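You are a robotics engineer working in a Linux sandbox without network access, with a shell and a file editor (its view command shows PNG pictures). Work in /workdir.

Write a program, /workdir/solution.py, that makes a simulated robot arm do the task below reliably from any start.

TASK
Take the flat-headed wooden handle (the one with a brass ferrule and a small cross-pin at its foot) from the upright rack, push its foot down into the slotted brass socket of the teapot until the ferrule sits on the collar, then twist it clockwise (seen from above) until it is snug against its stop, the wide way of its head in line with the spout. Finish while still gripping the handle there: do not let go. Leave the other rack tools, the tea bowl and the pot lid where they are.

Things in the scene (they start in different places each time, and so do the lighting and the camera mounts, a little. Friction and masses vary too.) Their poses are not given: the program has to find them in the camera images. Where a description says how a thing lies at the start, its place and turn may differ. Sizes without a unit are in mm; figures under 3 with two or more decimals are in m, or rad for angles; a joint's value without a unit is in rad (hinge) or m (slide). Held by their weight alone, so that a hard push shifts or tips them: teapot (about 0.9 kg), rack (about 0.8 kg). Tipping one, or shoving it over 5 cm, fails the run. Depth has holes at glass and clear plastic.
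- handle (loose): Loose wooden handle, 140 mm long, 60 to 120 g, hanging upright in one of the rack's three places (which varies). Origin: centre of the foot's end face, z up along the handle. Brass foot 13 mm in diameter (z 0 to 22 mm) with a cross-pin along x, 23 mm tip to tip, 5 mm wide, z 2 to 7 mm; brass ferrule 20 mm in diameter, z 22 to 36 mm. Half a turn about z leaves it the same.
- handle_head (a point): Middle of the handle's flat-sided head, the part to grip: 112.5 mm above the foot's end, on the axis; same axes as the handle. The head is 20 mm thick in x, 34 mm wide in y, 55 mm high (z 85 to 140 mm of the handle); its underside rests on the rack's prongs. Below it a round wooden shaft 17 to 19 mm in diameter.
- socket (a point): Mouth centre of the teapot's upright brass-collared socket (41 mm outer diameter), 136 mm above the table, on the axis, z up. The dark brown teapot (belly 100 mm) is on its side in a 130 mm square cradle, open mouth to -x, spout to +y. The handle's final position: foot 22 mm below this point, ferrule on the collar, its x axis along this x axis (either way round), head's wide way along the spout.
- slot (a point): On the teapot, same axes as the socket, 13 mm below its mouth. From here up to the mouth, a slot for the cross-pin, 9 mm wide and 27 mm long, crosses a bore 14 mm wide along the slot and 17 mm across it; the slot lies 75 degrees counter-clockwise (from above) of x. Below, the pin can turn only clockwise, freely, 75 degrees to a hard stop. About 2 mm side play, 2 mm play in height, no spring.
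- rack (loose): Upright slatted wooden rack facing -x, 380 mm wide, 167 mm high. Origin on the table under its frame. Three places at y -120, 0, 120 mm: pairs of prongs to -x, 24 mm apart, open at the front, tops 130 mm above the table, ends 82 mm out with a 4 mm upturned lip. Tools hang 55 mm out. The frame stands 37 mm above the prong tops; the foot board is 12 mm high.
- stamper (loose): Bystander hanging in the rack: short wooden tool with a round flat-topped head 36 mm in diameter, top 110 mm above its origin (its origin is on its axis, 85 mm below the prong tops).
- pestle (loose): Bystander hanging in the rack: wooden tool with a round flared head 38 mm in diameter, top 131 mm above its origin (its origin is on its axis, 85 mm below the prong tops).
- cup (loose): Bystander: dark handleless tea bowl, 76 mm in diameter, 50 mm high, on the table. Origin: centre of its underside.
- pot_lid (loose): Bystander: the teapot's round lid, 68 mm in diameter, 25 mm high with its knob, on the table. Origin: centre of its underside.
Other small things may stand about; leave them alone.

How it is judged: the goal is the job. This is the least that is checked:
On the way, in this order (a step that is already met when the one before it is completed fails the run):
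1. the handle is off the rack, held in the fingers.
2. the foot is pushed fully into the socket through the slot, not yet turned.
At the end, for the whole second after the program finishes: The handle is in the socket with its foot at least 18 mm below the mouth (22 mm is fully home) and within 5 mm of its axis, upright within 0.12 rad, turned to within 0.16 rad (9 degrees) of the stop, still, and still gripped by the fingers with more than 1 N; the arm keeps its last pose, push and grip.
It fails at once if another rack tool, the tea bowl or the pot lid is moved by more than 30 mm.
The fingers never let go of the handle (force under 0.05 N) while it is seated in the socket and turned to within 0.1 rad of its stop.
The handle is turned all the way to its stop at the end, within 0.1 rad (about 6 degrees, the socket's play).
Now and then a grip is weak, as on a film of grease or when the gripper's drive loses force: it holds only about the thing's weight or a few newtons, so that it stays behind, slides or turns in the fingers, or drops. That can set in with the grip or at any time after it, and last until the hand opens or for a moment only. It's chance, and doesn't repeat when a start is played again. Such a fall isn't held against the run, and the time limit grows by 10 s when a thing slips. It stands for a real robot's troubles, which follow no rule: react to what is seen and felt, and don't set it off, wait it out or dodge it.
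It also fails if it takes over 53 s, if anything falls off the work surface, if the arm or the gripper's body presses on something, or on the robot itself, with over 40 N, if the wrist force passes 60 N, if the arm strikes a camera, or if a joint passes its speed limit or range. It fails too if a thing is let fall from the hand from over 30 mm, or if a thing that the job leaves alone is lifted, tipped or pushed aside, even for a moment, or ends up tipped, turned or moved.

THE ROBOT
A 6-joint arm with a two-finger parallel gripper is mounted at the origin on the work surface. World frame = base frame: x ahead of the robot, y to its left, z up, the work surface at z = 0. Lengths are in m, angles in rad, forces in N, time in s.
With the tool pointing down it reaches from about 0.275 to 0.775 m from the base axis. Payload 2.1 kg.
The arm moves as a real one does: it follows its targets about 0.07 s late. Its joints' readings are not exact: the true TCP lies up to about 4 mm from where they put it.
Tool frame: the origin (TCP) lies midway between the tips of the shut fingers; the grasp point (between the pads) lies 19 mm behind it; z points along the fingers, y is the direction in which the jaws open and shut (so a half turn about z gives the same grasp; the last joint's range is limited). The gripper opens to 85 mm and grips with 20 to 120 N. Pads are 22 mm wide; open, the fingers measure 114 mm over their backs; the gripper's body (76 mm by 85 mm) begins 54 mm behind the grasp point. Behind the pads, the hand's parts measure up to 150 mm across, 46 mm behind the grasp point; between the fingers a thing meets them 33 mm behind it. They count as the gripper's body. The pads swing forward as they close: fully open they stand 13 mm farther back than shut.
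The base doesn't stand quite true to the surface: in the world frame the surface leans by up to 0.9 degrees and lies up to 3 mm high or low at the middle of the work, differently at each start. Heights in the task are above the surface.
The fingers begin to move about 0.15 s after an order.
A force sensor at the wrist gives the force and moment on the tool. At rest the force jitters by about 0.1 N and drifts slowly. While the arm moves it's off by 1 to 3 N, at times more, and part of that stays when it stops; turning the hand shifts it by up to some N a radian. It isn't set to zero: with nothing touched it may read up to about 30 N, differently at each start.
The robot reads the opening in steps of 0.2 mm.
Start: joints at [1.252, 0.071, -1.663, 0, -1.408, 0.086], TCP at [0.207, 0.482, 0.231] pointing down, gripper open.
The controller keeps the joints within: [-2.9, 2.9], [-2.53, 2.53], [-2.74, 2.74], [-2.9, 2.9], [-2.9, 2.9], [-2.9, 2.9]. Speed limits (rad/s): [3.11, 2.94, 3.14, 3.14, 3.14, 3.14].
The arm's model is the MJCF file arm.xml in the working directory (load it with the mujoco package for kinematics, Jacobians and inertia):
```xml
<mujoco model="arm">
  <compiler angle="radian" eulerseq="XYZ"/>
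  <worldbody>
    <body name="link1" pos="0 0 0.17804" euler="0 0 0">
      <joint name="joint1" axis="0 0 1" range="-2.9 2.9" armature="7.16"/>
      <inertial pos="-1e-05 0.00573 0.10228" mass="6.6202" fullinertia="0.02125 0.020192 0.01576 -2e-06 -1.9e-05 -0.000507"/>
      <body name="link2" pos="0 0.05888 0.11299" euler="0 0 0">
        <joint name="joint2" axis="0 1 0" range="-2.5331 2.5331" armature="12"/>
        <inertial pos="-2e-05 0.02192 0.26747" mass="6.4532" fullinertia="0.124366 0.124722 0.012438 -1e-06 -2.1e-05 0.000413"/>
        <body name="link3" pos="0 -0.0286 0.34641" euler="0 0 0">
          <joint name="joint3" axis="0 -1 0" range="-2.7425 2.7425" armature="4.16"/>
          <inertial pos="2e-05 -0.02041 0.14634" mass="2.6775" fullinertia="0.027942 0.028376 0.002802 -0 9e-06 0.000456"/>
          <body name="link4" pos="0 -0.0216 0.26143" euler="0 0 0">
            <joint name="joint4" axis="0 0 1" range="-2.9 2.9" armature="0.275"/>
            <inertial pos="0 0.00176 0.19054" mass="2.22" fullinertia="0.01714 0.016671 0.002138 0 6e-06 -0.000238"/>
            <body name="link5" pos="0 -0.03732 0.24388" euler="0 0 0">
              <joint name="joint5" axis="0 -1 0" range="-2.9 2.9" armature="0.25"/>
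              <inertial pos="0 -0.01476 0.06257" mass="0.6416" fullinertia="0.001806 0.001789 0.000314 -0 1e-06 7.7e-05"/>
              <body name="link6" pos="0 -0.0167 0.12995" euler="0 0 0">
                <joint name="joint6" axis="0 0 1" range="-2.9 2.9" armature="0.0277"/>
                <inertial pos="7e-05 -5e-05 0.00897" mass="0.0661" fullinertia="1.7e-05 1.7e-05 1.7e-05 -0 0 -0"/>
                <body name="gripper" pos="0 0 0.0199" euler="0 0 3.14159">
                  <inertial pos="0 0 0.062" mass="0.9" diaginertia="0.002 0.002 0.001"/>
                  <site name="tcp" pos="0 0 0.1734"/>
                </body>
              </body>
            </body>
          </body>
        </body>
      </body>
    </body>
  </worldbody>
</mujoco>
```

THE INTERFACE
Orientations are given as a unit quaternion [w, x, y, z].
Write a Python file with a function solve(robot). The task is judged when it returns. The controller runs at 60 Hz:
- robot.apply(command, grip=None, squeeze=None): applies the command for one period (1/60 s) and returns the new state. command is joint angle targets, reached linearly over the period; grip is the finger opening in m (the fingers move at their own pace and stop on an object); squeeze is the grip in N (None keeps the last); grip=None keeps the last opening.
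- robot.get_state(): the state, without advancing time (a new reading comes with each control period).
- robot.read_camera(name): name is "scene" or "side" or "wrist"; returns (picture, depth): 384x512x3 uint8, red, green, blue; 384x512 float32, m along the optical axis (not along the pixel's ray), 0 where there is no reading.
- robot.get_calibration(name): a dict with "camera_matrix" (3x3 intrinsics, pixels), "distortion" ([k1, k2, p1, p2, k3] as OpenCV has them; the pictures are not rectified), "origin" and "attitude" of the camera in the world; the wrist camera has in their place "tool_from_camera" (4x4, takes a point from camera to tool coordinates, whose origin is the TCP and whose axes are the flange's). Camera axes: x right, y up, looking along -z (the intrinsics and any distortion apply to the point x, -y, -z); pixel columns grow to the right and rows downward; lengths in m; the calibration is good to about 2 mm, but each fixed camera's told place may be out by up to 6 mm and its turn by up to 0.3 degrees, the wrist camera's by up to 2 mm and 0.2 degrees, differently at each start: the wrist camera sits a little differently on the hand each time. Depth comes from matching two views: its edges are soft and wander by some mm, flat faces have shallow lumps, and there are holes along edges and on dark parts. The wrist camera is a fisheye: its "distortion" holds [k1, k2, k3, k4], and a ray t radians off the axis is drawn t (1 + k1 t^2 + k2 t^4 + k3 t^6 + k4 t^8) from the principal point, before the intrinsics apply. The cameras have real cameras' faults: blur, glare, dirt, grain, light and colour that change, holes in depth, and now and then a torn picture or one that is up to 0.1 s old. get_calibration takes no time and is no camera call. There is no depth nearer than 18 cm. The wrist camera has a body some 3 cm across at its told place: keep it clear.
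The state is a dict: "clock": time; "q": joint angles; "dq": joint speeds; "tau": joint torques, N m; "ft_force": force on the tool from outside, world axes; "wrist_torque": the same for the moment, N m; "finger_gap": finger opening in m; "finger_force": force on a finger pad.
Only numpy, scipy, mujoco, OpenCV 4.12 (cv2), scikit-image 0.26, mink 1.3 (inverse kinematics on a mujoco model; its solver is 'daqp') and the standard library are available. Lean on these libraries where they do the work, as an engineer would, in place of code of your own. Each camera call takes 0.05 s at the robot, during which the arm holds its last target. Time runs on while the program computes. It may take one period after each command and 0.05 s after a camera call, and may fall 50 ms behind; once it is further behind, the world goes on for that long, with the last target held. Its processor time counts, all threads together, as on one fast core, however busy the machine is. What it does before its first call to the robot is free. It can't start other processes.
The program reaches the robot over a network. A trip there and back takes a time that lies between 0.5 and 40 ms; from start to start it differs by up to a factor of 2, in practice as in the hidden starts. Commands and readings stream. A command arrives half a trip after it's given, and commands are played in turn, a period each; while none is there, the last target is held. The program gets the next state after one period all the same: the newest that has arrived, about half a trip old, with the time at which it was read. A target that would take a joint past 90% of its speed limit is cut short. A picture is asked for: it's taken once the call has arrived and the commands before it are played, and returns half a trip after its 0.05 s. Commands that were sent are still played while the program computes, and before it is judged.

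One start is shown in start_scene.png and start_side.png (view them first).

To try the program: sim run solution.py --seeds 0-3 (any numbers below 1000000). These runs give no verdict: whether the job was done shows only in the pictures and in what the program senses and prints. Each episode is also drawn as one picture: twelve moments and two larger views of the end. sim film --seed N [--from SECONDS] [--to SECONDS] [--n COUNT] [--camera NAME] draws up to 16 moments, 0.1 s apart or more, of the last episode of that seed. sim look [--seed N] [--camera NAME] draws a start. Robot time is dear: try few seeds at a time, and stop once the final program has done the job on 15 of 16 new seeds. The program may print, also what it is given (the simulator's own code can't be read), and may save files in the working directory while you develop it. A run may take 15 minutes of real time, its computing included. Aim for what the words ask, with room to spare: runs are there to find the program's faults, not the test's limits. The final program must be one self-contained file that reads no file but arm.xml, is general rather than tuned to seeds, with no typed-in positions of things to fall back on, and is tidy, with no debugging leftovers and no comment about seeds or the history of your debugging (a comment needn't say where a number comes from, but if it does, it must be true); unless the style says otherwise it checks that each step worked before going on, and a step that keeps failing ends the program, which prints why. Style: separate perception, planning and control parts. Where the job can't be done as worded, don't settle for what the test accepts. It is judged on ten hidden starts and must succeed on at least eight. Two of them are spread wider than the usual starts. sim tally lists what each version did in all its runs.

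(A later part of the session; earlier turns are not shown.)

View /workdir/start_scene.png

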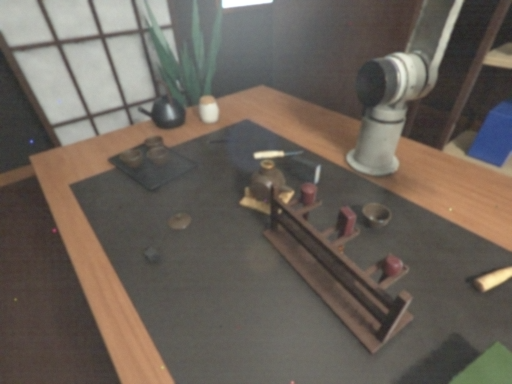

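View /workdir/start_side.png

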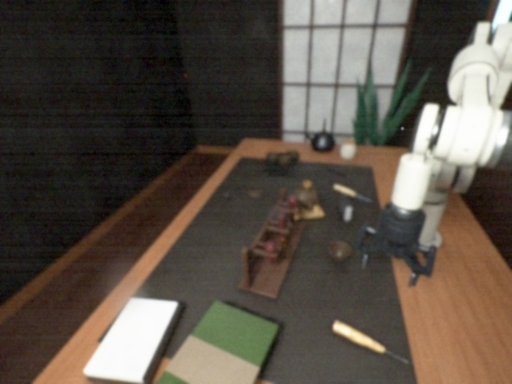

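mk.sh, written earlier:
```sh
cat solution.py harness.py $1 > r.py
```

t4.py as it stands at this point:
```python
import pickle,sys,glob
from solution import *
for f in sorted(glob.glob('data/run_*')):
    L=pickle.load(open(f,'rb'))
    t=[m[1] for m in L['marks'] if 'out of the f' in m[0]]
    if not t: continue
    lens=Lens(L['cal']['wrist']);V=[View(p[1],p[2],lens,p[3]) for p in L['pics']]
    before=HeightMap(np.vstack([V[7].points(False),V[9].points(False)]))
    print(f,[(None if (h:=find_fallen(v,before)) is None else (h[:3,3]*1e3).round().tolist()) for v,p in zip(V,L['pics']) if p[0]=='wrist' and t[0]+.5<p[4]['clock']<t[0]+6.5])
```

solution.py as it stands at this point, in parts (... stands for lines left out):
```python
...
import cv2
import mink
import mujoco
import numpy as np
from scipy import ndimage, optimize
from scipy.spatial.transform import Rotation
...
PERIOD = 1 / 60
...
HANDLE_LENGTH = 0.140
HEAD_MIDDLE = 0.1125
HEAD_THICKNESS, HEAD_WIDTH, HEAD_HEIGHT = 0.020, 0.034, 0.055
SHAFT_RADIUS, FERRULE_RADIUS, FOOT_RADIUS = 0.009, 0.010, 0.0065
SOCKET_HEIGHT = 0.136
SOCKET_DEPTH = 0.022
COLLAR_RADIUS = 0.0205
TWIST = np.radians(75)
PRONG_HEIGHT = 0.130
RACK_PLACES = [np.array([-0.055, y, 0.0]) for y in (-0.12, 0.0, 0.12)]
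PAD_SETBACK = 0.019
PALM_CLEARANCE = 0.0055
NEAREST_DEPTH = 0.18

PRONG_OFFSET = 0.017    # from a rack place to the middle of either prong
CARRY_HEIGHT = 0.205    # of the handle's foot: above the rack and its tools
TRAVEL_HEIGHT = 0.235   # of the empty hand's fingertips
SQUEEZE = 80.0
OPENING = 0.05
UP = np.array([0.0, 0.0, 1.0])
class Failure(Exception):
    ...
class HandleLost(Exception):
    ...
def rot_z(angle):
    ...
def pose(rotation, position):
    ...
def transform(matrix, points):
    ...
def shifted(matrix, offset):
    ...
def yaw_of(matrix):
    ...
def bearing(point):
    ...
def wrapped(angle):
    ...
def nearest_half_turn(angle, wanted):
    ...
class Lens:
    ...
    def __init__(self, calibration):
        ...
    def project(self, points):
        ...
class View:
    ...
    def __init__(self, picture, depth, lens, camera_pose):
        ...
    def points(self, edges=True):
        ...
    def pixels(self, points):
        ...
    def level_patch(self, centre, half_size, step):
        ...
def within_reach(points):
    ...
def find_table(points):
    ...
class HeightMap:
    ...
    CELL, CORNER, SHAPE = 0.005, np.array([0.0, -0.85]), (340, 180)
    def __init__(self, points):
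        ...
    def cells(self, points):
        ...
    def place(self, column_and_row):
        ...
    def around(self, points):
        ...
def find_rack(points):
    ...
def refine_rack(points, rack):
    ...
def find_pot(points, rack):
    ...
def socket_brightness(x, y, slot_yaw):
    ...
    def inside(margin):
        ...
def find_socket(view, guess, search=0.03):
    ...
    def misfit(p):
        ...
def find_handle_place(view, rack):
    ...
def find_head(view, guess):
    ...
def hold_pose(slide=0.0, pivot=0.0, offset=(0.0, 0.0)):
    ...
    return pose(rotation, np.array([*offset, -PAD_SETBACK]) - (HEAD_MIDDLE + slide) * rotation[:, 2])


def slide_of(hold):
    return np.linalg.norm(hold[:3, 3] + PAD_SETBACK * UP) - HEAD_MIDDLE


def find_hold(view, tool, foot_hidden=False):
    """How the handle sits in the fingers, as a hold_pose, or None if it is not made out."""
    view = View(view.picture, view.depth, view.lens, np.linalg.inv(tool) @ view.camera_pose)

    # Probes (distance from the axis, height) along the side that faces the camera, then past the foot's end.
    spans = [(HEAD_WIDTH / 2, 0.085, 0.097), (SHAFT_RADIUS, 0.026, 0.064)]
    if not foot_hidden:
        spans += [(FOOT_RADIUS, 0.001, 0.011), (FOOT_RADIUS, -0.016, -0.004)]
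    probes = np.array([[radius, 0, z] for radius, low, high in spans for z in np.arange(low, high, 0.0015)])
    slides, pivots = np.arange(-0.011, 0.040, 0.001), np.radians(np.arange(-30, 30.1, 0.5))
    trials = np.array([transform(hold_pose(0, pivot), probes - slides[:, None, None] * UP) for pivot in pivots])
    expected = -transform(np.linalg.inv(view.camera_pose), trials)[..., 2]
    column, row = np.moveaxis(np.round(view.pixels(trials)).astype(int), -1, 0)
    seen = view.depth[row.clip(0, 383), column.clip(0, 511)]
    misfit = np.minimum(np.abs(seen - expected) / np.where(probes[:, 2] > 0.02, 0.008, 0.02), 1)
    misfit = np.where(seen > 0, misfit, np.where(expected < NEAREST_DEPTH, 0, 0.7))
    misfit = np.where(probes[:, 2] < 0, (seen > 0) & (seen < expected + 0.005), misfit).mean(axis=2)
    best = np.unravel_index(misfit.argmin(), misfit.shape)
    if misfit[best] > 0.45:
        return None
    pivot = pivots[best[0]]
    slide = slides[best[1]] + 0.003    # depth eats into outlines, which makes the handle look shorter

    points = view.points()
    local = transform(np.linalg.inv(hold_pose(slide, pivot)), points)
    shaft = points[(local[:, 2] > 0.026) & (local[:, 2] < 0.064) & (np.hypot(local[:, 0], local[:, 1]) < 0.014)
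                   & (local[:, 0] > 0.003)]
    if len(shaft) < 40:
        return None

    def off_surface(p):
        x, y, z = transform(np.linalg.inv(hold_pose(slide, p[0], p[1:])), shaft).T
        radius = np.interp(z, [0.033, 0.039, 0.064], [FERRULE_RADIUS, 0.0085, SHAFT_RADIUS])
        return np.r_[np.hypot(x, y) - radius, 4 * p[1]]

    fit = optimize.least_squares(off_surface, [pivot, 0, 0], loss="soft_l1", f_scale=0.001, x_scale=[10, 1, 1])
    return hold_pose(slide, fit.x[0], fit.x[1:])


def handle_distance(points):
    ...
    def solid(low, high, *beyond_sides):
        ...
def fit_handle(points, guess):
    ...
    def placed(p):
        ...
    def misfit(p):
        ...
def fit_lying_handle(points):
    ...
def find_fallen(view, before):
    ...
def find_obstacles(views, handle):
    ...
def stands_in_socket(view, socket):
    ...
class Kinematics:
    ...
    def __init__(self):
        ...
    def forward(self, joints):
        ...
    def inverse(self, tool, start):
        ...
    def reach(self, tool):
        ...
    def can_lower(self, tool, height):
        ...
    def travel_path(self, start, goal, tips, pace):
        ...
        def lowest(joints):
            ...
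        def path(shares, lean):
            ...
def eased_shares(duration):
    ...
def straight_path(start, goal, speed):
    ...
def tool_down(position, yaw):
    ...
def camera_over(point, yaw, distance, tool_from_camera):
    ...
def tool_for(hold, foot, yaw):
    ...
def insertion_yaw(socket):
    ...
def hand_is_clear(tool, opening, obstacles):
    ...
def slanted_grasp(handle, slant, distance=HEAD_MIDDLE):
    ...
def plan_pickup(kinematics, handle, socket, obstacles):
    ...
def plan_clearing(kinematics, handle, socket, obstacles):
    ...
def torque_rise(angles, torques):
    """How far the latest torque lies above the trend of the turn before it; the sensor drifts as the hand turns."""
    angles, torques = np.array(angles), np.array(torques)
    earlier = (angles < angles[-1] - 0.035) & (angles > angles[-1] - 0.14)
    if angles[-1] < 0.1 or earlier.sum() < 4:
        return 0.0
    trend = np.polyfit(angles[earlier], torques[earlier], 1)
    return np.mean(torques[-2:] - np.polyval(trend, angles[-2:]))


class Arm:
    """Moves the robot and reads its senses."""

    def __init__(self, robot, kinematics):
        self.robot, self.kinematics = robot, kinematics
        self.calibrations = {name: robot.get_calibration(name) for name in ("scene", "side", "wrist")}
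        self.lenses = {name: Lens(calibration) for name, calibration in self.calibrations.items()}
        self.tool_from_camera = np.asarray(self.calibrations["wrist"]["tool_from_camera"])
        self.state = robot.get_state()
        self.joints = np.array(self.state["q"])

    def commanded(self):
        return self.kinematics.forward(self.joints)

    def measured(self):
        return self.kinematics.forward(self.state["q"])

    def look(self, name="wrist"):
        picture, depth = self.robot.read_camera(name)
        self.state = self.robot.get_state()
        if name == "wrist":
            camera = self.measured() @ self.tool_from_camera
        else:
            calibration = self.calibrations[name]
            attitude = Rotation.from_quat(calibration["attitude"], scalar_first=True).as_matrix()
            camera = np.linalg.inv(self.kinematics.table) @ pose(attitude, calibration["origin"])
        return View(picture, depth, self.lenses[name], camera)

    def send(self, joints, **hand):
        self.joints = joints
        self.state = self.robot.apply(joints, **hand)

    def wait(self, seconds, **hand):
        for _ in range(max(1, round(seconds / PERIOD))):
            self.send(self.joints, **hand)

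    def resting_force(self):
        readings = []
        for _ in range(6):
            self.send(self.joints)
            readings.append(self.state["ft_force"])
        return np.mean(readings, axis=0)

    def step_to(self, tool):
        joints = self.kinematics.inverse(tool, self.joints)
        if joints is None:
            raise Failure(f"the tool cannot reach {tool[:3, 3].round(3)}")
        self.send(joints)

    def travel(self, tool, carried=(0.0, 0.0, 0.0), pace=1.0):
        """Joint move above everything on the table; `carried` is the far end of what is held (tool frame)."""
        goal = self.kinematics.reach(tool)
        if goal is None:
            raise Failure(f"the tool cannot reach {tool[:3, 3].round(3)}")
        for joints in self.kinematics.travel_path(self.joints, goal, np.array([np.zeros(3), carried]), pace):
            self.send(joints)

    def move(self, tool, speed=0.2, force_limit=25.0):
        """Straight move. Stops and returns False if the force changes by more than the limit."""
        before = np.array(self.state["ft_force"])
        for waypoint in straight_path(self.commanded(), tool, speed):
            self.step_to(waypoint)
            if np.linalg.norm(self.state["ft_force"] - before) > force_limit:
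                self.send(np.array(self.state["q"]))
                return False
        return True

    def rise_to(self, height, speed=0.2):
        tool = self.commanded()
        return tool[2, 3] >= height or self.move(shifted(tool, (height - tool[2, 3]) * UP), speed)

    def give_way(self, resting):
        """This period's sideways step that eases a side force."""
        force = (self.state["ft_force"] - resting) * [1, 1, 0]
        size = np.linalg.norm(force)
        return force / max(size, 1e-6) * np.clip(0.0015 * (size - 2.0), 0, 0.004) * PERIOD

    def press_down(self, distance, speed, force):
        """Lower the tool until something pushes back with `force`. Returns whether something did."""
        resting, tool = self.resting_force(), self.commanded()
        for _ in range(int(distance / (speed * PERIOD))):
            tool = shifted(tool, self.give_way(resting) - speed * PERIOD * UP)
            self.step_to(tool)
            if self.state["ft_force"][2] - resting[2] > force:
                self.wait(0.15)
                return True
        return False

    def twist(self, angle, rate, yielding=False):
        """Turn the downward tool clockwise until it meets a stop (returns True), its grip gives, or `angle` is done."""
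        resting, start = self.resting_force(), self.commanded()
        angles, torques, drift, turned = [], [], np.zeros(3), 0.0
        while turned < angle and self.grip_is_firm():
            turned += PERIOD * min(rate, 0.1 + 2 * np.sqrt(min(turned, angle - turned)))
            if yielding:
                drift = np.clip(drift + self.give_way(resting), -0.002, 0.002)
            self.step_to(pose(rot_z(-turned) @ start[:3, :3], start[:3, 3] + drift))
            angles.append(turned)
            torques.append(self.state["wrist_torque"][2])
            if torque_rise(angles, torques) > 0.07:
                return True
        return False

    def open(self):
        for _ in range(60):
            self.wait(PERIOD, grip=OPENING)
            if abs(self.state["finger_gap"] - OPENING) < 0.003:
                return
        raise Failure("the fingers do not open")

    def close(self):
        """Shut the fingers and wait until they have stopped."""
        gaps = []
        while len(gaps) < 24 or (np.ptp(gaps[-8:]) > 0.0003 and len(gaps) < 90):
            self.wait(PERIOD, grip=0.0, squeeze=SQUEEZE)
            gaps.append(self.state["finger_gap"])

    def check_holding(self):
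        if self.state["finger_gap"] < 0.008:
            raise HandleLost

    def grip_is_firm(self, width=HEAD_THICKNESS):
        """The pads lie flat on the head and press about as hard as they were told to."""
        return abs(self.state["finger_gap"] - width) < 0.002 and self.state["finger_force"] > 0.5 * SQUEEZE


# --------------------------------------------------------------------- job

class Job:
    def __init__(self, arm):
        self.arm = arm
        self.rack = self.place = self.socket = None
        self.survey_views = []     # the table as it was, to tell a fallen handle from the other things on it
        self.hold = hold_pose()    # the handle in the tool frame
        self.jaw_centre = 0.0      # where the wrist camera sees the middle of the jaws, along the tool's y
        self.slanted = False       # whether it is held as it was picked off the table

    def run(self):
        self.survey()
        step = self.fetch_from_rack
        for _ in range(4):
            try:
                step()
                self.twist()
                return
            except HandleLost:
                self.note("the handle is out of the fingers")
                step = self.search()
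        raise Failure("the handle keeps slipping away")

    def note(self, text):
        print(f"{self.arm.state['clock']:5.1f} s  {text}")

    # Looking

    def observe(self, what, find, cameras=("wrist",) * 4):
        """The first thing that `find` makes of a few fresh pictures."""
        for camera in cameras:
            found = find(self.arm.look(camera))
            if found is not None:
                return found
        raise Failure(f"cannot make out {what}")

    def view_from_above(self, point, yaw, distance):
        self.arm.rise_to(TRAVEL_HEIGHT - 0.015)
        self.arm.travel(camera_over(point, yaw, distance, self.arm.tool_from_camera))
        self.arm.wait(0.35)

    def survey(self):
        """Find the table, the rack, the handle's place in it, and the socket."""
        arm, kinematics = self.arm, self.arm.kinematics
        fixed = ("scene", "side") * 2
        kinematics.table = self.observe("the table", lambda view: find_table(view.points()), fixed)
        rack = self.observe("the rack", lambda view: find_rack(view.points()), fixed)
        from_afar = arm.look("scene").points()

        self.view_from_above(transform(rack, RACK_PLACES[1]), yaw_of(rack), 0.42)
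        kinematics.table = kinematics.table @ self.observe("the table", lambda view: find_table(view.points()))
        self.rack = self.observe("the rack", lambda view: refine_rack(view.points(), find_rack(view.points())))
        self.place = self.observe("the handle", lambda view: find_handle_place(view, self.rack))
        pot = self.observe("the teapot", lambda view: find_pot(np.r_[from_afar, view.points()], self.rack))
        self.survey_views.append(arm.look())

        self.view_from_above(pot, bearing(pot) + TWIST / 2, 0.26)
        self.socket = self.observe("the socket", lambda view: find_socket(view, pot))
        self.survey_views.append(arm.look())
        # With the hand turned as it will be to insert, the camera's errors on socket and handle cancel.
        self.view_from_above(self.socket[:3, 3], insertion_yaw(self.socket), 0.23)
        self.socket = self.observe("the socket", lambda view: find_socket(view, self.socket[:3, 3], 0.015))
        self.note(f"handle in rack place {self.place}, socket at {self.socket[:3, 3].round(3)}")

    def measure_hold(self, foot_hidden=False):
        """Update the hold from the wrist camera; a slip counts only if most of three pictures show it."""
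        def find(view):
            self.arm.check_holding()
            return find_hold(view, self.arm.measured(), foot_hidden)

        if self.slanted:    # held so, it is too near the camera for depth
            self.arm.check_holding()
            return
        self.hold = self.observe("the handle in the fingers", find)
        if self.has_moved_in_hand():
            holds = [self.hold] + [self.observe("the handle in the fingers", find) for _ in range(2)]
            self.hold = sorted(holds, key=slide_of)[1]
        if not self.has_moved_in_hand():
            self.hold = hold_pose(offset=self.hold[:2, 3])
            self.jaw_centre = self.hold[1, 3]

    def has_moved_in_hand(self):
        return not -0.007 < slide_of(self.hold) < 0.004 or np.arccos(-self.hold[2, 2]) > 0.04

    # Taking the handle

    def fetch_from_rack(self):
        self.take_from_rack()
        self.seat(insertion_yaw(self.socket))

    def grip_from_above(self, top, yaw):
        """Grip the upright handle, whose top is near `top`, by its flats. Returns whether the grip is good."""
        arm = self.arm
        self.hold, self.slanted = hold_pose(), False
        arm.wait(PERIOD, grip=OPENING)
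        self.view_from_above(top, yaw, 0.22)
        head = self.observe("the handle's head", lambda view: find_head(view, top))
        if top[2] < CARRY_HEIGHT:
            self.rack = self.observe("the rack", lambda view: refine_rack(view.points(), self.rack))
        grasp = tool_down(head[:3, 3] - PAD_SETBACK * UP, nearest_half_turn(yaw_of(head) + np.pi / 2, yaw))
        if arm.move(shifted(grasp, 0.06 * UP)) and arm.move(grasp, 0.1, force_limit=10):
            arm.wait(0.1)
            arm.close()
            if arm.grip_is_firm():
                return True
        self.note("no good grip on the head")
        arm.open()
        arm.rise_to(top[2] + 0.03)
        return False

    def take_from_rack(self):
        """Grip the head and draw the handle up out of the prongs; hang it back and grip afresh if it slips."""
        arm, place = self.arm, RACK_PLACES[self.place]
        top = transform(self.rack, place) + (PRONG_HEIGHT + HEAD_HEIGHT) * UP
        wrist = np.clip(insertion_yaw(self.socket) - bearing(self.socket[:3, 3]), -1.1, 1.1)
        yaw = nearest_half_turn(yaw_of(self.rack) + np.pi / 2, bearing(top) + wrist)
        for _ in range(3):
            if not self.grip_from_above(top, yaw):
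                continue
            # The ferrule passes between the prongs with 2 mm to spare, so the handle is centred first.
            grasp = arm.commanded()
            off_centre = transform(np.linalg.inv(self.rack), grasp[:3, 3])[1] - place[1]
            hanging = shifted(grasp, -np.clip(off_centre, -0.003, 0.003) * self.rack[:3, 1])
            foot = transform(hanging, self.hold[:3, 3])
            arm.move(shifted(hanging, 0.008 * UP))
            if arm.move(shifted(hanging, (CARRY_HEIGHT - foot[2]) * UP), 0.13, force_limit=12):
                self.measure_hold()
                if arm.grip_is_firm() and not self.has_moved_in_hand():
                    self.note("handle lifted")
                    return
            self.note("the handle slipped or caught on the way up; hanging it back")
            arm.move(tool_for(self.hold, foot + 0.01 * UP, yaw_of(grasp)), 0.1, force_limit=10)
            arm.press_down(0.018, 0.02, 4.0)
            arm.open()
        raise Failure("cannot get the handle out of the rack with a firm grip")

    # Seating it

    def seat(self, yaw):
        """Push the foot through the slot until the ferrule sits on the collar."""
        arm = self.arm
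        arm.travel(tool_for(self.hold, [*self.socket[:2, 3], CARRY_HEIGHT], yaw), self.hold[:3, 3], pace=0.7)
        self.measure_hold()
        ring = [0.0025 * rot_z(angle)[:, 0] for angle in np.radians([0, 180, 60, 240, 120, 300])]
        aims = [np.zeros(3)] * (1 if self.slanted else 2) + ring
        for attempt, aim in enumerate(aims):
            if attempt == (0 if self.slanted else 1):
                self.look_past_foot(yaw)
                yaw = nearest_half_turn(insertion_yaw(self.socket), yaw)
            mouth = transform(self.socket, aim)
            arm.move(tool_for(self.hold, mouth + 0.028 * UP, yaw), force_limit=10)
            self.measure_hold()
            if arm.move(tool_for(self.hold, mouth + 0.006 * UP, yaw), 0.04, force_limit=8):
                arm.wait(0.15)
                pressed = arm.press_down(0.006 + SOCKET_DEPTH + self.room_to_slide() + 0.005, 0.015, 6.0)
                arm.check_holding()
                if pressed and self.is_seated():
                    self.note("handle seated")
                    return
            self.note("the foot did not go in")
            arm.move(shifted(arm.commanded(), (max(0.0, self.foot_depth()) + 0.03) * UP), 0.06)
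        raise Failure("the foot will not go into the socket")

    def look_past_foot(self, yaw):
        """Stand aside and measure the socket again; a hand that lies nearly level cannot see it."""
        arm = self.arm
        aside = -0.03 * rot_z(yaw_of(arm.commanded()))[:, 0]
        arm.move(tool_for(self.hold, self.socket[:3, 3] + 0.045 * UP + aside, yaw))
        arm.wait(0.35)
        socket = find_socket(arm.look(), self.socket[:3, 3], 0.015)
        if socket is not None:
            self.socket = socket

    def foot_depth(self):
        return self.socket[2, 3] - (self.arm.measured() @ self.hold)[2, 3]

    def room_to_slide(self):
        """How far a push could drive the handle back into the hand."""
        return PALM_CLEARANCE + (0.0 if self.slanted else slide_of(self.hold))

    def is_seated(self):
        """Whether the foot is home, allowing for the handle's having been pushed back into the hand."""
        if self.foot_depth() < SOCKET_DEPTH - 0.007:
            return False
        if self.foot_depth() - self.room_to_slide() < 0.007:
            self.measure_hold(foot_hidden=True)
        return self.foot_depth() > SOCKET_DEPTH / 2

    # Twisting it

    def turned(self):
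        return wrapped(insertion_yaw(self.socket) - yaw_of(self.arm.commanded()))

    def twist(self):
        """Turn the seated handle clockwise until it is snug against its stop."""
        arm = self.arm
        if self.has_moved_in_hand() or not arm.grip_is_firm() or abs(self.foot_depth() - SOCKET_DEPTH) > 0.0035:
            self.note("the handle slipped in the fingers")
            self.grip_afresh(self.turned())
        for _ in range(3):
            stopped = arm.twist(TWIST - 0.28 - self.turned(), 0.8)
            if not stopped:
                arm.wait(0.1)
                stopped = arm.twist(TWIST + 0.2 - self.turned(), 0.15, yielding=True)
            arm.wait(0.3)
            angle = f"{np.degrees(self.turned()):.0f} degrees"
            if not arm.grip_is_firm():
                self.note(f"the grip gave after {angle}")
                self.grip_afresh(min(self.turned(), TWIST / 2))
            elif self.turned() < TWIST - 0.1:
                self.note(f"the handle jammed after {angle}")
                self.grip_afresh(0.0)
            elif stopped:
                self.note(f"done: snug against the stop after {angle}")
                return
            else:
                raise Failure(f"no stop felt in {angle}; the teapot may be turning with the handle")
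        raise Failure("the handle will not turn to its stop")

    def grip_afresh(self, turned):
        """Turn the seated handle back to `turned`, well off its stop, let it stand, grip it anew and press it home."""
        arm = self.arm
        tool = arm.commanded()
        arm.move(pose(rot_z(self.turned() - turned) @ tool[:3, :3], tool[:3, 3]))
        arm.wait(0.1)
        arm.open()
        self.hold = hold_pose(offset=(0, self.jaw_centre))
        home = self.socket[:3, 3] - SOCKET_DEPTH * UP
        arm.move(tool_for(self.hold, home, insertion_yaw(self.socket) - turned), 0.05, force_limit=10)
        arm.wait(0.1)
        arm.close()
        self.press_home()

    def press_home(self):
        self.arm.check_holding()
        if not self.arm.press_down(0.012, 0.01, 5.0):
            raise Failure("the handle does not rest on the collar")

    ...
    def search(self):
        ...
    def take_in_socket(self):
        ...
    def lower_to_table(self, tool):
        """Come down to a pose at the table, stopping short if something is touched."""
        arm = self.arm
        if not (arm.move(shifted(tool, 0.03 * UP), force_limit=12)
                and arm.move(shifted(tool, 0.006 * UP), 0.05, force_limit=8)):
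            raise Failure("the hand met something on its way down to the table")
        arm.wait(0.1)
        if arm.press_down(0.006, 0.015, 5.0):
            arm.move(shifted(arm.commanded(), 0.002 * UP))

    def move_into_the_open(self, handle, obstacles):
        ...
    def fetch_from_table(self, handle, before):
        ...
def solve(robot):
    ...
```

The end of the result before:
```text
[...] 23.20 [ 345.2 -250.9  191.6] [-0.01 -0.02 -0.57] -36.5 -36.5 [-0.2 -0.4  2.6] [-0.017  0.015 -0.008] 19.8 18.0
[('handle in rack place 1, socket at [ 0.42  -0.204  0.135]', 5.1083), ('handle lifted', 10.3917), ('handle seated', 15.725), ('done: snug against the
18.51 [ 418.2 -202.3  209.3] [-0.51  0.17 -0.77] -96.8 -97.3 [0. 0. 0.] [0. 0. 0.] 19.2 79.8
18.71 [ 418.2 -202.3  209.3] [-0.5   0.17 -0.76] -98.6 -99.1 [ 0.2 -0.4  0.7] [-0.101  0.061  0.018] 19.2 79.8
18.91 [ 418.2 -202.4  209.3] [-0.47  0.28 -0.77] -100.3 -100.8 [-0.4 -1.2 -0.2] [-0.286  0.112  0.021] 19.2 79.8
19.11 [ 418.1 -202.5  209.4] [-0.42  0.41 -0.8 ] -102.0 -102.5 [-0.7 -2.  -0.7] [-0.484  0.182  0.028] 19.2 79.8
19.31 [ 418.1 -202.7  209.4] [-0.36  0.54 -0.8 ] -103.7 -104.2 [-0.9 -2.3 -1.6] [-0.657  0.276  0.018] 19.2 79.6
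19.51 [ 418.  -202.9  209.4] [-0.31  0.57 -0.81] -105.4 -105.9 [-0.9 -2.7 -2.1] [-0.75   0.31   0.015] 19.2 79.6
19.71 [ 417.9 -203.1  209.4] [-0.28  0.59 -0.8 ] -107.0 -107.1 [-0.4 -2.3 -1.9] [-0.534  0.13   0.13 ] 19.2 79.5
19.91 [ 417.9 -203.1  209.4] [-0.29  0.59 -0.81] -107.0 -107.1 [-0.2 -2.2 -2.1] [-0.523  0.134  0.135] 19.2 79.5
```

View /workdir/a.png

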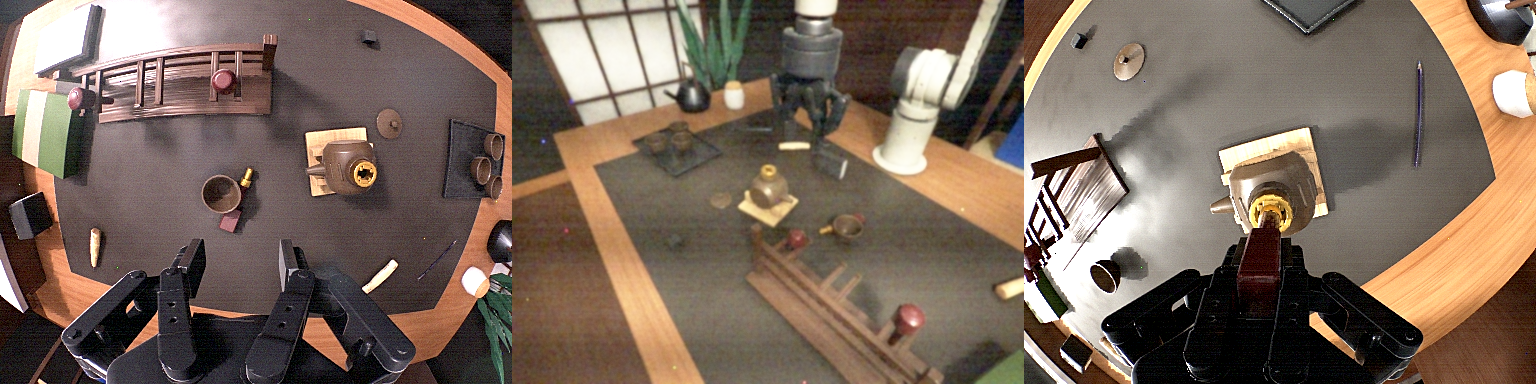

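```bash
cd /workdir; cat > t6.py <<'E'
import pickle,glob
from solution import *
out=[]
for f in sorted(glob.glob('data/run_*')):
    L=pickle.load(open(f,'rb'))
    for n,t in L['marks']:
        if n=='handle seated':
            F=np.array([s[0]['ft_force'][2] for s in L['states'] if t-2.1<s[0]['clock']<t-.3]); F-=F[:6].mean()
            out.append(round(max(np.median(F[i:i+18]) for i in range(len(F)-18)),1))
print(np.array(out))
E
python t6.py
python - <<'E'
s=open('solution.py').read()
def rep(a,b):
    global s
    assert s.count(a)==1,(s.count(a),a); s=s.replace(a,b)
rep('PALM_CLEARANCE = 0.0055\n','')
rep("def find_hold(view, tool, foot_hidden=False):","def find_hold(view, tool):")
rep('''    spans = [(HEAD_WIDTH / 2, 0.085, 0.097), (SHAFT_RADIUS, 0.026, 0.064)]
    if not foot_hidden:
        spans += [(FOOT_RADIUS, 0.001, 0.011), (FOOT_RADIUS, -0.016, -0.004)]
''','''    spans = [(HEAD_WIDTH / 2, 0.085, 0.097), (SHAFT_RADIUS, 0.026, 0.064),
             (FOOT_RADIUS, 0.001, 0.011), (FOOT_RADIUS, -0.016, -0.004)]
''')
rep("np.arange(-0.011, 0.040","np.arange(-0.02, 0.04")
rep("def measure_hold(self, foot_hidden=False):","def measure_hold(self):")
rep("self.arm.measured(), foot_hidden)","self.arm.measured())")
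a=s.index("    def press_down");b=s.index("    def twist(self, angle")
s=s[:a]+'''    def press_down(self, distance, speed):
        """Lower the tool until something pushes back hard, or gently but steadily, as through a sliding grip.

        Returns whether something did.
        """
        resting, tool = self.resting_force(), self.commanded()
        pushback = [0.0] * 18
        for _ in range(int(distance / (speed * PERIOD))):
            tool = shifted(tool, self.give_way(resting) - speed * PERIOD * UP)
            self.step_to(tool)
            pushback.append(self.state["ft_force"][2] - resting[2])
            if pushback[-1] > 6.0 or np.median(pushback[-18:]) > 1.8:
                self.wait(0.15)
                return True
        return False

'''+s[b:]
a=s.index("        for _ in range(3):\n            if not self.grip_from_above(top, yaw)");b=s.index("        raise Failure(\"cannot get the handle out")
s=s[:a]+'''        for _ in range(4):
            if not self.grip_from_above(top, yaw):
                continue
            # The ferrule passes between the prongs with 2 mm to spare, so the handle is centred first.
            grasp = arm.commanded()
            off_centre = transform(np.linalg.inv(self.rack), grasp[:3, 3])[1] - place[1]
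            hanging = shifted(grasp, -np.clip(off_centre, -0.003, 0.003) * self.rack[:3, 1])
            arm.move(shifted(hanging, 0.008 * UP))
            arm.wait(0.1)
            if arm.grip_is_firm():
                lift = CARRY_HEIGHT - (hanging @ self.hold)[2, 3]
                if arm.move(shifted(hanging, lift * UP), 0.13, force_limit=12):
                    self.measure_hold()
                    if arm.grip_is_firm() and not self.has_moved_in_hand():
                        self.note("handle lifted")
                        return
            self.note("the grip gave or the handle caught; hanging it back")
            self.hang_back(hanging)
'''+s[b:]
rep('''    # Seating it
''','''    def hang_back(self, hanging):
        """Rest the handle on the prongs again. The hand goes no lower than `hanging`, or a finger would catch a lip."""
        arm = self.arm
        foot = transform(hanging, [0, self.jaw_centre, HEAD_MIDDLE - PAD_SETBACK])
        if arm.move(tool_for(self.hold, foot + 0.008 * UP, yaw_of(hanging)), 0.1, force_limit=10):
            arm.press_down(arm.commanded()[2, 3] - hanging[2, 3], 0.02)
        arm.open()

    # Seating it
''')
rep('''        self.hold, self.slanted = hold_pose(), False
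''','''        self.hold, self.slanted = hold_pose(offset=(0, self.jaw_centre)), False
''')
rep('''                pressed = arm.press_down(0.006 + SOCKET_DEPTH + self.room_to_slide() + 0.005, 0.015, 6.0)
                arm.check_holding()
                if pressed and self.is_seated():
''','''                arm.press_down(0.006 + SOCKET_DEPTH + 0.007, 0.015)
                arm.check_holding()
                if self.foot_depth() > SOCKET_DEPTH - 0.006:
''')
a=s.index("    def room_to_slide");b=s.index("    # Twisting it")
s=s[:a]+s[b:]
a=s.index("        if self.has_moved_in_hand() or not arm.grip_is_firm() or abs");b=s.index("    def grip_afresh")
s=s[:a]+'''        limit = TWIST + 0.2
        for _ in range(5):
            if self.has_moved_in_hand() or not arm.grip_is_firm() or abs(self.foot_depth() - SOCKET_DEPTH) > 0.0035:
                self.note("the handle slips in the fingers; gripping it afresh")
                self.grip_afresh(min(self.turned(), TWIST / 2))
                continue
            stopped = arm.twist(TWIST - 0.28 - self.turned(), 0.8)
            if not stopped:
                arm.wait(0.1)
                stopped = arm.twist(limit - self.turned(), 0.15, yielding=True)
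            arm.wait(0.3)
            angle = f"{np.degrees(self.turned()):.0f} degrees"
            if not arm.grip_is_firm() or (not stopped and self.turned() < limit - 0.01):
                self.note(f"the grip gave after {angle}; gripping afresh")
                self.grip_afresh(min(self.turned(), TWIST / 2))
            elif not stopped:
                raise Failure(f"no stop felt in {angle}; the teapot may be turning with the handle")
            elif self.turned() < TWIST - 0.1:
                self.note(f"the handle jammed after {angle}; starting the twist again")
                self.grip_afresh(0.0)
            else:
                self.note(f"done: snug against the stop after {angle}")
                return
        raise Failure("the handle will not turn to its stop")

'''+s[b:]
rep('''        if not self.arm.press_down(0.012, 0.01, 5.0):
            raise Failure("the handle does not rest on the collar")
''','''        self.arm.press_down(0.007, 0.01)
''')
rep("arm.press_down(0.006, 0.015, 5.0)","arm.press_down(0.006, 0.015)")
open('solution.py','w').write(s)
E
cat > inj3.py <<'E'
_I={}
_ap=_Rec.apply
def _ap2(s,c,**k):
    st=_ap(s,c,**k)
    if 'JOB' not in globals() or 'done' in _I: return st
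    names=[x[0] for x in _LOG['marks']]; a=JOB.arm
    mode=_I.setdefault('mode',MODES[int(np.argmin(np.abs(np.array(KEYS)-JOB.socket[1,3])))])
    if mode=='miss':
        if 'handle lifted' in names: JOB.socket=shifted(JOB.socket,[.004,.003,0]); _I['done']=1; print('INJECT miss')
        return st
    go={'rack':st['finger_force']>50 and a.measured()[2,3]>.143,'top':st['finger_force']>50 and a.measured()[2,3]>.25,'twist':'handle seated' in names and JOB.turned()>1.27}[mode]
    if go and 't' not in _I: _I['t']=1; print('INJECT',mode)
    if 't' in _I:
        if k.get('grip')==OPENING: _I['done']=1
        else: st=dict(st,finger_force=20.)
    return st
_Rec.apply=_ap2
KEYS=[-.273,-.253,-.204,-.237];MODES=['rack','top','twist','miss']
E
sh mk.sh inj3.py; sim run r.py --seeds 10,11,12,8
```

```text
[0.1 0.3 0.3 0.1 0.3 0.2 0.2 0.2 0.2 0.1]
seed 10: ran (27.11 s, 1.95 s of it while the program computed)
  peaks (forces smoothed over 0.04 s; joint_speed as a share of its limit): {'wrist_N': 10.56, 'joint_speed': 0.75}
  printed:
         . find_socket [ 439.9 -272.8  134.5] yaw 58.5
         . find_socket [ 441.2 -272.8  134.5] yaw 58.2
      5.6 s  handle in rack place 1, socket at [ 0.441 -0.273  0.135]
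         . find_head [586.5 117.2 155.8] yaw -172.0
    INJECT rack
      9.7 s  the grip gave or the handle caught; hanging it back
         . find_head [584.3 116.4 155.8] yaw -173.0
         . find_hold slide 0.0 pivot 0.2 foot [-0.5 -1.3]
     15.7 s  handle lifted
         . find_hold slide 0.0 pivot 0.2 foot [-0.4 -1.3]
         . find_hold slide 0.0 pivot -0.2 foot [ 0.  -1.3]
     21.6 s  handle seated
         . depth 22.5
     25.6 s  done: snug against the stop after 76 degrees
         . depth 22.5
    data/run_19089.25.pkl
seed 11: ran (26.42 s, 1.7 s of it while the program computed)
  peaks (forces smoothed over 0.04 s; joint_speed as a share of its limit): {'wrist_N': 15.51, 'joint_speed': 0.75}
  printed:
         . find_socket [ 345.8 -254.2  133.3] yaw 52.7
         . find_socket [ 345.7 -253.3  133.4] yaw 53.0
      5.7 s  handle in rack place 0, socket at [ 0.346 -0.253  0.133]
         . find_head [529.3  17.8 156.4] yaw 177.1
    INJECT top
         . find_hold slide -2.0 pivot 0.1 foot [0.  0.2]
     11.1 s  handle lifted
         . find_hold slide -4.0 pivot 0.9 foot [-0.6  0. ]
         . find_hold slide -1.0 pivot -0.1 foot [0.2 0.1]
     16.7 s  handle seated
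         . depth 22.2
     16.7 s  the handle slips in the fingers; gripping it afresh
     19.6 s  the grip gave after 23 degrees; gripping afresh
     25.0 s  done: snug against the stop after 77 degrees
         . depth 22.3
    data/run_19089.67.pkl
seed 12: ran (27.01 s, 1.41 s of it while the program computed)
  peaks (forces smoothed over 0.04 s; joint_speed as a share of its limit): {'wrist_N': 13.94, 'joint_speed': 0.75}
  printed:
         . find_socket [ 419.2 -202.8  134.7] yaw 59.7
         . find_socket [ 419.7 -203.8  134.9] yaw 60.1
      5.4 s  handle in rack place 1, socket at [ 0.42  -0.204  0.135]
         . find_head [491.1  81.4 156.4] yaw -179.7
         . find_hold slide -5.0 pivot 1.0 foot [-1.2 -0.3]
     10.9 s  handle lifted
         . find_hold slide -2.0 pivot 0.4 foot [-0.7 -0.5]
         . find_hold slide -2.0 pivot 0.4 foot [-0.6 -0.3]
     16.3 s  handle seated
         . depth 22.2
    INJECT twist
     20.0 s  the grip gave after 73 degrees; gripping afresh
     25.6 s  done: snug against the stop after 77 degrees
         . depth 22.2
    data/run_19088.91.pkl
seed 8: ran (25.03 s, 2.03 s of it while the program computed)
  peaks (forces smoothed over 0.04 s; joint_speed as a share of its limit): {'wrist_N': 11.46, 'joint_speed': 0.7}
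  printed:
         . find_socket [ 418.1 -237.   133.4] yaw 87.9
         . find_socket [ 418.3 -236.7  133.3] yaw 87.5
      5.1 s  handle in rack place 1, socket at [ 0.418 -0.237  0.133]
         . find_head [564.1 183.2 156.6] yaw 154.9
         . find_hold slide -2.0 pivot -0.0 foot [-0.1 -0.7]
     10.3 s  handle lifted
    INJECT miss
         . find_hold slide -2.0 pivot -0.0 foot [-0.  -0.5]
         . find_hold slide -1.0 pivot -1.1 foot [ 0.9 -0.6]
     14.4 s  the foot did not go in
         . depth 0.5
         . find_socket [ 418.3 -236.5  133.4] yaw 88.1
         . find_hold slide -2.0 pivot -0.5 foot [ 0.3 -0.5]
     19.5 s  handle seated
         . depth 22.4
     23.6 s  done: snug against the stop after 77 degrees
         . depth 22.4
    data/run_19086.43.pkl
seed 8 drawn, picture: /workdir/pics/film_43_8.png
seed 10 drawn, picture: /workdir/pics/film_43_10.png
seed 11 drawn, picture: /workdir/pics/film_43_11.png
seed 12 drawn, picture: /workdir/pics/film_43_12.png
4 run
```

```bash
cd /workdir; cat > t7.py <<'E'
import pickle,glob
from solution import *
k=Kinematics();TC=pickle.load(open('data/run_19086.43.pkl','rb'))['cal']['wrist']['tool_from_camera']
for z in (.14,.22,.3,.33): print(z,[r for r in np.arange(.2,.9,.01).round(2).tolist() if k.reach(tool_down([r,0,z],0)) is not None][::1][0::1][0], max(r for r in np.arange(.2,.9,.01).round(2).tolist() if k.reach(tool_down([r,0,z],0)) is not None))
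rng=np.random.default_rng(1);bad=0;vm=0;q6=0
for i in range(200):
    rack=pose(rot_z(rng.uniform(-.7,.7)),[rng.uniform(.43,.72),rng.uniform(0,.32),0]);top=transform(rack,RACK_PLACES[i%3])+.185*UP
    s=pose(rot_z(rng.uniform(0,np.pi)),[rng.uniform(.3,.66),rng.uniform(-.4,-.05),.136]);m=s[:3,3];y=insertion_yaw(s)
    gy=nearest_half_turn(yaw_of(rack)+np.pi/2,bearing(top)+np.clip(y-bearing(m),-1.1,1.1));g2=gy+rng.uniform(-.3,.3)
    seq=[camera_over(transform(rack,RACK_PLACES[1]),yaw_of(rack),.42,TC),camera_over(m,bearing(m)+TWIST/2,.26,TC),camera_over(m,y,.23,TC),camera_over(top,gy,.22,TC),tool_down([*top[:2],.2985],g2),tool_for(hold_pose(),[*m[:2],CARRY_HEIGHT],y),tool_for(hold_pose(),m-.022*UP,y-TWIST-.2)]
    q=np.array([1.252,.071,-1.663,0,-1.408,.086])
    for j,T in enumerate(seq):
        g=k.reach(T)
        if g is None: print('unreach',j,np.hypot(*T[:2,3]).round(3),np.hypot(*top[:2]).round(3),np.hypot(*m[:2]).round(3));break
        if j in(4,6):
            if abs(g[5]-q[5])>2: print('wrap',j,q[5],g[5])
        else:
            p=k.travel_path(q,g,np.zeros((2,3)),1);vm=max(vm,np.abs(np.diff(p,axis=0)).max()*60)
        q=g;q6=max(q6,abs(q[5]))
print(vm,q6)
E
python t7.py; sed -n '/^class Job/,$p' solution.py; awk 'length>120' solution.py; wc -l solution.py
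```

```text
0.14 0.2 0.82
0.22 0.2 0.8
0.3 0.2 0.77
0.33 0.2 0.76
unreach 4 0.817 0.817 0.437
unreach 4 0.796 0.796 0.417
unreach 4 0.777 0.777 0.698
unreach 4 0.82 0.82 0.449
2.436671511574038 2.622090382377682
class Job:
    def __init__(self, arm):
        self.arm = arm
        self.rack = self.place = self.socket = None
        self.survey_views = []     # the table as it was, to tell a fallen handle from the other things on it
        self.hold = hold_pose()    # the handle in the tool frame
        self.jaw_centre = 0.0      # where the wrist camera sees the middle of the jaws, along the tool's y
        self.slanted = False       # whether it is held as it was picked off the table

    def run(self):
        self.survey()
        step = self.fetch_from_rack
        for _ in range(4):
            try:
                step()
                self.twist()
                return
            except HandleLost:
                self.note("the handle is out of the fingers")
                step = self.search()
        raise Failure("the handle keeps slipping away")

    def note(self, text):
        print(f"{self.arm.state['clock']:5.1f} s  {text}")

    # Looking

    def observe(self, what, find, cameras=("wrist",) * 4):
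        """The first thing that `find` makes of a few fresh pictures."""
        for camera in cameras:
            found = find(self.arm.look(camera))
            if found is not None:
                return found
        raise Failure(f"cannot make out {what}")

    def view_from_above(self, point, yaw, distance):
        self.arm.rise_to(TRAVEL_HEIGHT - 0.015)
        self.arm.travel(camera_over(point, yaw, distance, self.arm.tool_from_camera))
        self.arm.wait(0.35)

    def survey(self):
        """Find the table, the rack, the handle's place in it, and the socket."""
        arm, kinematics = self.arm, self.arm.kinematics
        fixed = ("scene", "side") * 2
        kinematics.table = self.observe("the table", lambda view: find_table(view.points()), fixed)
        rack = self.observe("the rack", lambda view: find_rack(view.points()), fixed)
        from_afar = arm.look("scene").points()

        self.view_from_above(transform(rack, RACK_PLACES[1]), yaw_of(rack), 0.42)
        kinematics.table = kinematics.table @ self.observe("the table", lambda view: find_table(view.points()))
        self.rack = self.observe("the rack", lambda view: refine_rack(view.points(), find_rack(view.points())))
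        self.place = self.observe("the handle", lambda view: find_handle_place(view, self.rack))
        pot = self.observe("the teapot", lambda view: find_pot(np.r_[from_afar, view.points()], self.rack))
        self.survey_views.append(arm.look())

        self.view_from_above(pot, bearing(pot) + TWIST / 2, 0.26)
        self.socket = self.observe("the socket", lambda view: find_socket(view, pot))
        self.survey_views.append(arm.look())
        # With the hand turned as it will be to insert, the camera's errors on socket and handle cancel.
        self.view_from_above(self.socket[:3, 3], insertion_yaw(self.socket), 0.23)
        self.socket = self.observe("the socket", lambda view: find_socket(view, self.socket[:3, 3], 0.015))
        self.note(f"handle in rack place {self.place}, socket at {self.socket[:3, 3].round(3)}")

    def measure_hold(self):
        """Update the hold from the wrist camera; a slip counts only if most of three pictures show it."""
        def find(view):
            self.arm.check_holding()
            return find_hold(view, self.arm.measured())

        if self.slanted:    # held so, it is too near the camera for depth
            self.arm.check_holding()
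            return
        self.hold = self.observe("the handle in the fingers", find)
        if self.has_moved_in_hand():
            holds = [self.hold] + [self.observe("the handle in the fingers", find) for _ in range(2)]
            self.hold = sorted(holds, key=slide_of)[1]
        if not self.has_moved_in_hand():
            self.hold = hold_pose(offset=self.hold[:2, 3])
            self.jaw_centre = self.hold[1, 3]

    def has_moved_in_hand(self):
        return not -0.007 < slide_of(self.hold) < 0.004 or np.arccos(-self.hold[2, 2]) > 0.04

    # Taking the handle

    def fetch_from_rack(self):
        self.take_from_rack()
        self.seat(insertion_yaw(self.socket))

    def grip_from_above(self, top, yaw):
        """Grip the upright handle, whose top is near `top`, by its flats. Returns whether the grip is good."""
        arm = self.arm
        self.hold, self.slanted = hold_pose(offset=(0, self.jaw_centre)), False
        arm.wait(PERIOD, grip=OPENING)
        self.view_from_above(top, yaw, 0.22)
        head = self.observe("the handle's head", lambda view: find_head(view, top))
        if top[2] < CARRY_HEIGHT:
            self.rack = self.observe("the rack", lambda view: refine_rack(view.points(), self.rack))
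        grasp = tool_down(head[:3, 3] - PAD_SETBACK * UP, nearest_half_turn(yaw_of(head) + np.pi / 2, yaw))
        if arm.move(shifted(grasp, 0.06 * UP)) and arm.move(grasp, 0.1, force_limit=10):
            arm.wait(0.1)
            arm.close()
            if arm.grip_is_firm():
                return True
        self.note("no good grip on the head")
        arm.open()
        arm.rise_to(top[2] + 0.03)
        return False

    def take_from_rack(self):
        """Grip the head and draw the handle up out of the prongs; hang it back and grip afresh if it slips."""
        arm, place = self.arm, RACK_PLACES[self.place]
        top = transform(self.rack, place) + (PRONG_HEIGHT + HEAD_HEIGHT) * UP
        wrist = np.clip(insertion_yaw(self.socket) - bearing(self.socket[:3, 3]), -1.1, 1.1)
        yaw = nearest_half_turn(yaw_of(self.rack) + np.pi / 2, bearing(top) + wrist)
        for _ in range(4):
            if not self.grip_from_above(top, yaw):
                continue
            # The ferrule passes between the prongs with 2 mm to spare, so the handle is centred first.
            grasp = arm.commanded()
            off_centre = transform(np.linalg.inv(self.rack), grasp[:3, 3])[1] - place[1]
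            hanging = shifted(grasp, -np.clip(off_centre, -0.003, 0.003) * self.rack[:3, 1])
            arm.move(shifted(hanging, 0.008 * UP))
            arm.wait(0.1)
            if arm.grip_is_firm():
                lift = CARRY_HEIGHT - (hanging @ self.hold)[2, 3]
                if arm.move(shifted(hanging, lift * UP), 0.13, force_limit=12):
                    self.measure_hold()
                    if arm.grip_is_firm() and not self.has_moved_in_hand():
                        self.note("handle lifted")
                        return
            self.note("the grip gave or the handle caught; hanging it back")
            self.hang_back(hanging)
        raise Failure("cannot get the handle out of the rack with a firm grip")

    def hang_back(self, hanging):
        """Rest the handle on the prongs again. The hand goes no lower than `hanging`, or a finger would catch a lip."""
        arm = self.arm
        foot = transform(hanging, [0, self.jaw_centre, HEAD_MIDDLE - PAD_SETBACK])
        if arm.move(tool_for(self.hold, foot + 0.008 * UP, yaw_of(hanging)), 0.1, force_limit=10):
            arm.press_down(arm.commanded()[2, 3] - hanging[2, 3], 0.02)
        arm.open()

    # Seating it

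    def seat(self, yaw):
        """Push the foot through the slot until the ferrule sits on the collar."""
        arm = self.arm
        arm.travel(tool_for(self.hold, [*self.socket[:2, 3], CARRY_HEIGHT], yaw), self.hold[:3, 3], pace=0.7)
        self.measure_hold()
        ring = [0.0025 * rot_z(angle)[:, 0] for angle in np.radians([0, 180, 60, 240, 120, 300])]
        aims = [np.zeros(3)] * (1 if self.slanted else 2) + ring
        for attempt, aim in enumerate(aims):
            if attempt == (0 if self.slanted else 1):
                self.look_past_foot(yaw)
                yaw = nearest_half_turn(insertion_yaw(self.socket), yaw)
            mouth = transform(self.socket, aim)
            arm.move(tool_for(self.hold, mouth + 0.028 * UP, yaw), force_limit=10)
            self.measure_hold()
            if arm.move(tool_for(self.hold, mouth + 0.006 * UP, yaw), 0.04, force_limit=8):
                arm.wait(0.15)
                arm.press_down(0.006 + SOCKET_DEPTH + 0.007, 0.015)
                arm.check_holding()
                if self.foot_depth() > SOCKET_DEPTH - 0.006:
                    self.note("handle seated")
                    return
            self.note("the foot did not go in")
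            arm.move(shifted(arm.commanded(), (max(0.0, self.foot_depth()) + 0.03) * UP), 0.06)
        raise Failure("the foot will not go into the socket")

    def look_past_foot(self, yaw):
        """Stand aside and measure the socket again; a hand that lies nearly level cannot see it."""
        arm = self.arm
        aside = -0.03 * rot_z(yaw_of(arm.commanded()))[:, 0]
        arm.move(tool_for(self.hold, self.socket[:3, 3] + 0.045 * UP + aside, yaw))
        arm.wait(0.35)
        socket = find_socket(arm.look(), self.socket[:3, 3], 0.015)
        if socket is not None:
            self.socket = socket

    def foot_depth(self):
        return self.socket[2, 3] - (self.arm.measured() @ self.hold)[2, 3]

    # Twisting it

    def turned(self):
        return wrapped(insertion_yaw(self.socket) - yaw_of(self.arm.commanded()))

    def twist(self):
        """Turn the seated handle clockwise until it is snug against its stop."""
        arm = self.arm
        limit = TWIST + 0.2
        for _ in range(5):
            if self.has_moved_in_hand() or not arm.grip_is_firm() or abs(self.foot_depth() - SOCKET_DEPTH) > 0.0035:
                self.note("the handle slips in the fingers; gripping it afresh")
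                self.grip_afresh(min(self.turned(), TWIST / 2))
                continue
            stopped = arm.twist(TWIST - 0.28 - self.turned(), 0.8)
            if not stopped:
                arm.wait(0.1)
                stopped = arm.twist(limit - self.turned(), 0.15, yielding=True)
            arm.wait(0.3)
            angle = f"{np.degrees(self.turned()):.0f} degrees"
            if not arm.grip_is_firm() or (not stopped and self.turned() < limit - 0.01):
                self.note(f"the grip gave after {angle}; gripping afresh")
                self.grip_afresh(min(self.turned(), TWIST / 2))
            elif not stopped:
                raise Failure(f"no stop felt in {angle}; the teapot may be turning with the handle")
            elif self.turned() < TWIST - 0.1:
                self.note(f"the handle jammed after {angle}; starting the twist again")
                self.grip_afresh(0.0)
            else:
                self.note(f"done: snug against the stop after {angle}")
                return
        raise Failure("the handle will not turn to its stop")

    def grip_afresh(self, turned):
        """Turn the seated handle back to `turned`, well off its stop, let it stand, grip it anew and press it home."""
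        arm = self.arm
        tool = arm.commanded()
        arm.move(pose(rot_z(self.turned() - turned) @ tool[:3, :3], tool[:3, 3]))
        arm.wait(0.1)
        arm.open()
        self.hold = hold_pose(offset=(0, self.jaw_centre))
        home = self.socket[:3, 3] - SOCKET_DEPTH * UP
        arm.move(tool_for(self.hold, home, insertion_yaw(self.socket) - turned), 0.05, force_limit=10)
        arm.wait(0.1)
        arm.close()
        self.press_home()

    def press_home(self):
        self.arm.check_holding()
        self.arm.press_down(0.007, 0.01)

    # Getting it back

    def search(self):
        """Look for the lost handle. Returns the step that gets it from where it is into the socket."""
        arm = self.arm
        arm.open()
        arm.rise_to(0.3)
        before = HeightMap(np.vstack([view.points(edges=False) for view in self.survey_views]))
        place, pot = transform(self.rack, RACK_PLACES[self.place]), self.socket[:3, 3] * [1, 1, 0]
        for spot in ((place + pot) / 2, pot, place, (place + pot) * 0.6):
            self.view_from_above(spot, bearing(spot), 0.47)
            view = arm.look()
            if stands_in_socket(view, self.socket):
                return self.take_in_socket
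            hanging = find_handle_place(view, self.rack)
            if hanging is not None:
                self.place = hanging
                return self.fetch_from_rack
            handle = find_fallen(view, before)
            if handle is not None:
                return lambda: self.fetch_from_table(handle, before)
        raise Failure("cannot find the handle again")

    def take_in_socket(self):
        """Grip the handle that stands in the socket."""
        top = self.socket[:3, 3] + (HANDLE_LENGTH - SOCKET_DEPTH) * UP
        if not any(self.grip_from_above(top, insertion_yaw(self.socket) - TWIST / 4) for _ in range(3)):
            raise Failure("cannot grip the handle in the socket")
        self.press_home()

    def lower_to_table(self, tool):
        """Come down to a pose at the table, stopping short if something is touched."""
        arm = self.arm
        if not (arm.move(shifted(tool, 0.03 * UP), force_limit=12)
                and arm.move(shifted(tool, 0.006 * UP), 0.05, force_limit=8)):
            raise Failure("the hand met something on its way down to the table")
        arm.wait(0.1)
        if arm.press_down(0.006, 0.015):
            arm.move(shifted(arm.commanded(), 0.002 * UP))

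    def move_into_the_open(self, handle, obstacles):
        """Lay the fallen handle in a free spot. Returns its pose there."""
        arm = self.arm
        plan = plan_clearing(arm.kinematics, handle, self.socket, obstacles)
        if plan is None:
            raise Failure("the handle lies where the hand cannot take it")
        self.note("moving the handle into the open")
        grasp, release = plan
        arm.travel(shifted(grasp, TRAVEL_HEIGHT * UP))
        self.lower_to_table(grasp)
        arm.close()
        arm.rise_to(TRAVEL_HEIGHT)
        arm.travel(shifted(release, TRAVEL_HEIGHT * UP))
        arm.check_holding()
        self.lower_to_table(release)
        arm.open()
        arm.rise_to(TRAVEL_HEIGHT)
        return release @ np.linalg.inv(grasp) @ handle

    def fetch_from_table(self, handle, before):
        """Pick the fallen handle up with the hand aslant, stand it in the socket, and grip it anew from above."""
        arm = self.arm
        self.note("picking the handle off the table")
        middle = transform(handle, HANDLE_LENGTH / 2 * UP)
        self.view_from_above(middle, bearing(middle), 0.37)
        handle = self.observe("the fallen handle", lambda view: find_fallen(view, before))
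        obstacles = find_obstacles(self.survey_views + [arm.look()], handle)
        plan = plan_pickup(arm.kinematics, handle, self.socket, obstacles)
        if plan is None:
            handle = self.move_into_the_open(handle, obstacles)
            plan = plan_pickup(arm.kinematics, handle, self.socket, obstacles)
        if plan is None:
            raise Failure("no grasp will stand the fallen handle in the socket")
        slant, yaw = plan

        # A last look with the hand already aslant, so that the arm's own error drops out of the hold.
        arm.travel(shifted(slanted_grasp(handle, slant), TRAVEL_HEIGHT * UP))
        arm.move(shifted(slanted_grasp(handle, slant), 0.1 * UP))
        arm.wait(0.35)
        handle = self.observe("the fallen handle", lambda view: find_fallen(view, before))
        self.lower_to_table(slanted_grasp(handle, slant))
        arm.close()
        arm.check_holding()
        self.hold, self.slanted = np.linalg.inv(arm.measured()) @ handle, True
        self.hold[1, 3] = self.jaw_centre
        arm.rise_to(TRAVEL_HEIGHT, 0.15)
        self.seat(yaw)

        arm.open()
        arm.move(arm.commanded() @ pose(np.eye(3), -0.04 * UP))
        arm.rise_to(0.29)
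        self.take_in_socket()


def solve(robot):
    kinematics = Kinematics()
    job = Job(Arm(robot, kinematics))
    try:
        job.run()
    except Failure as failure:
        job.note(f"giving up: {failure}")
1092 solution.py
```

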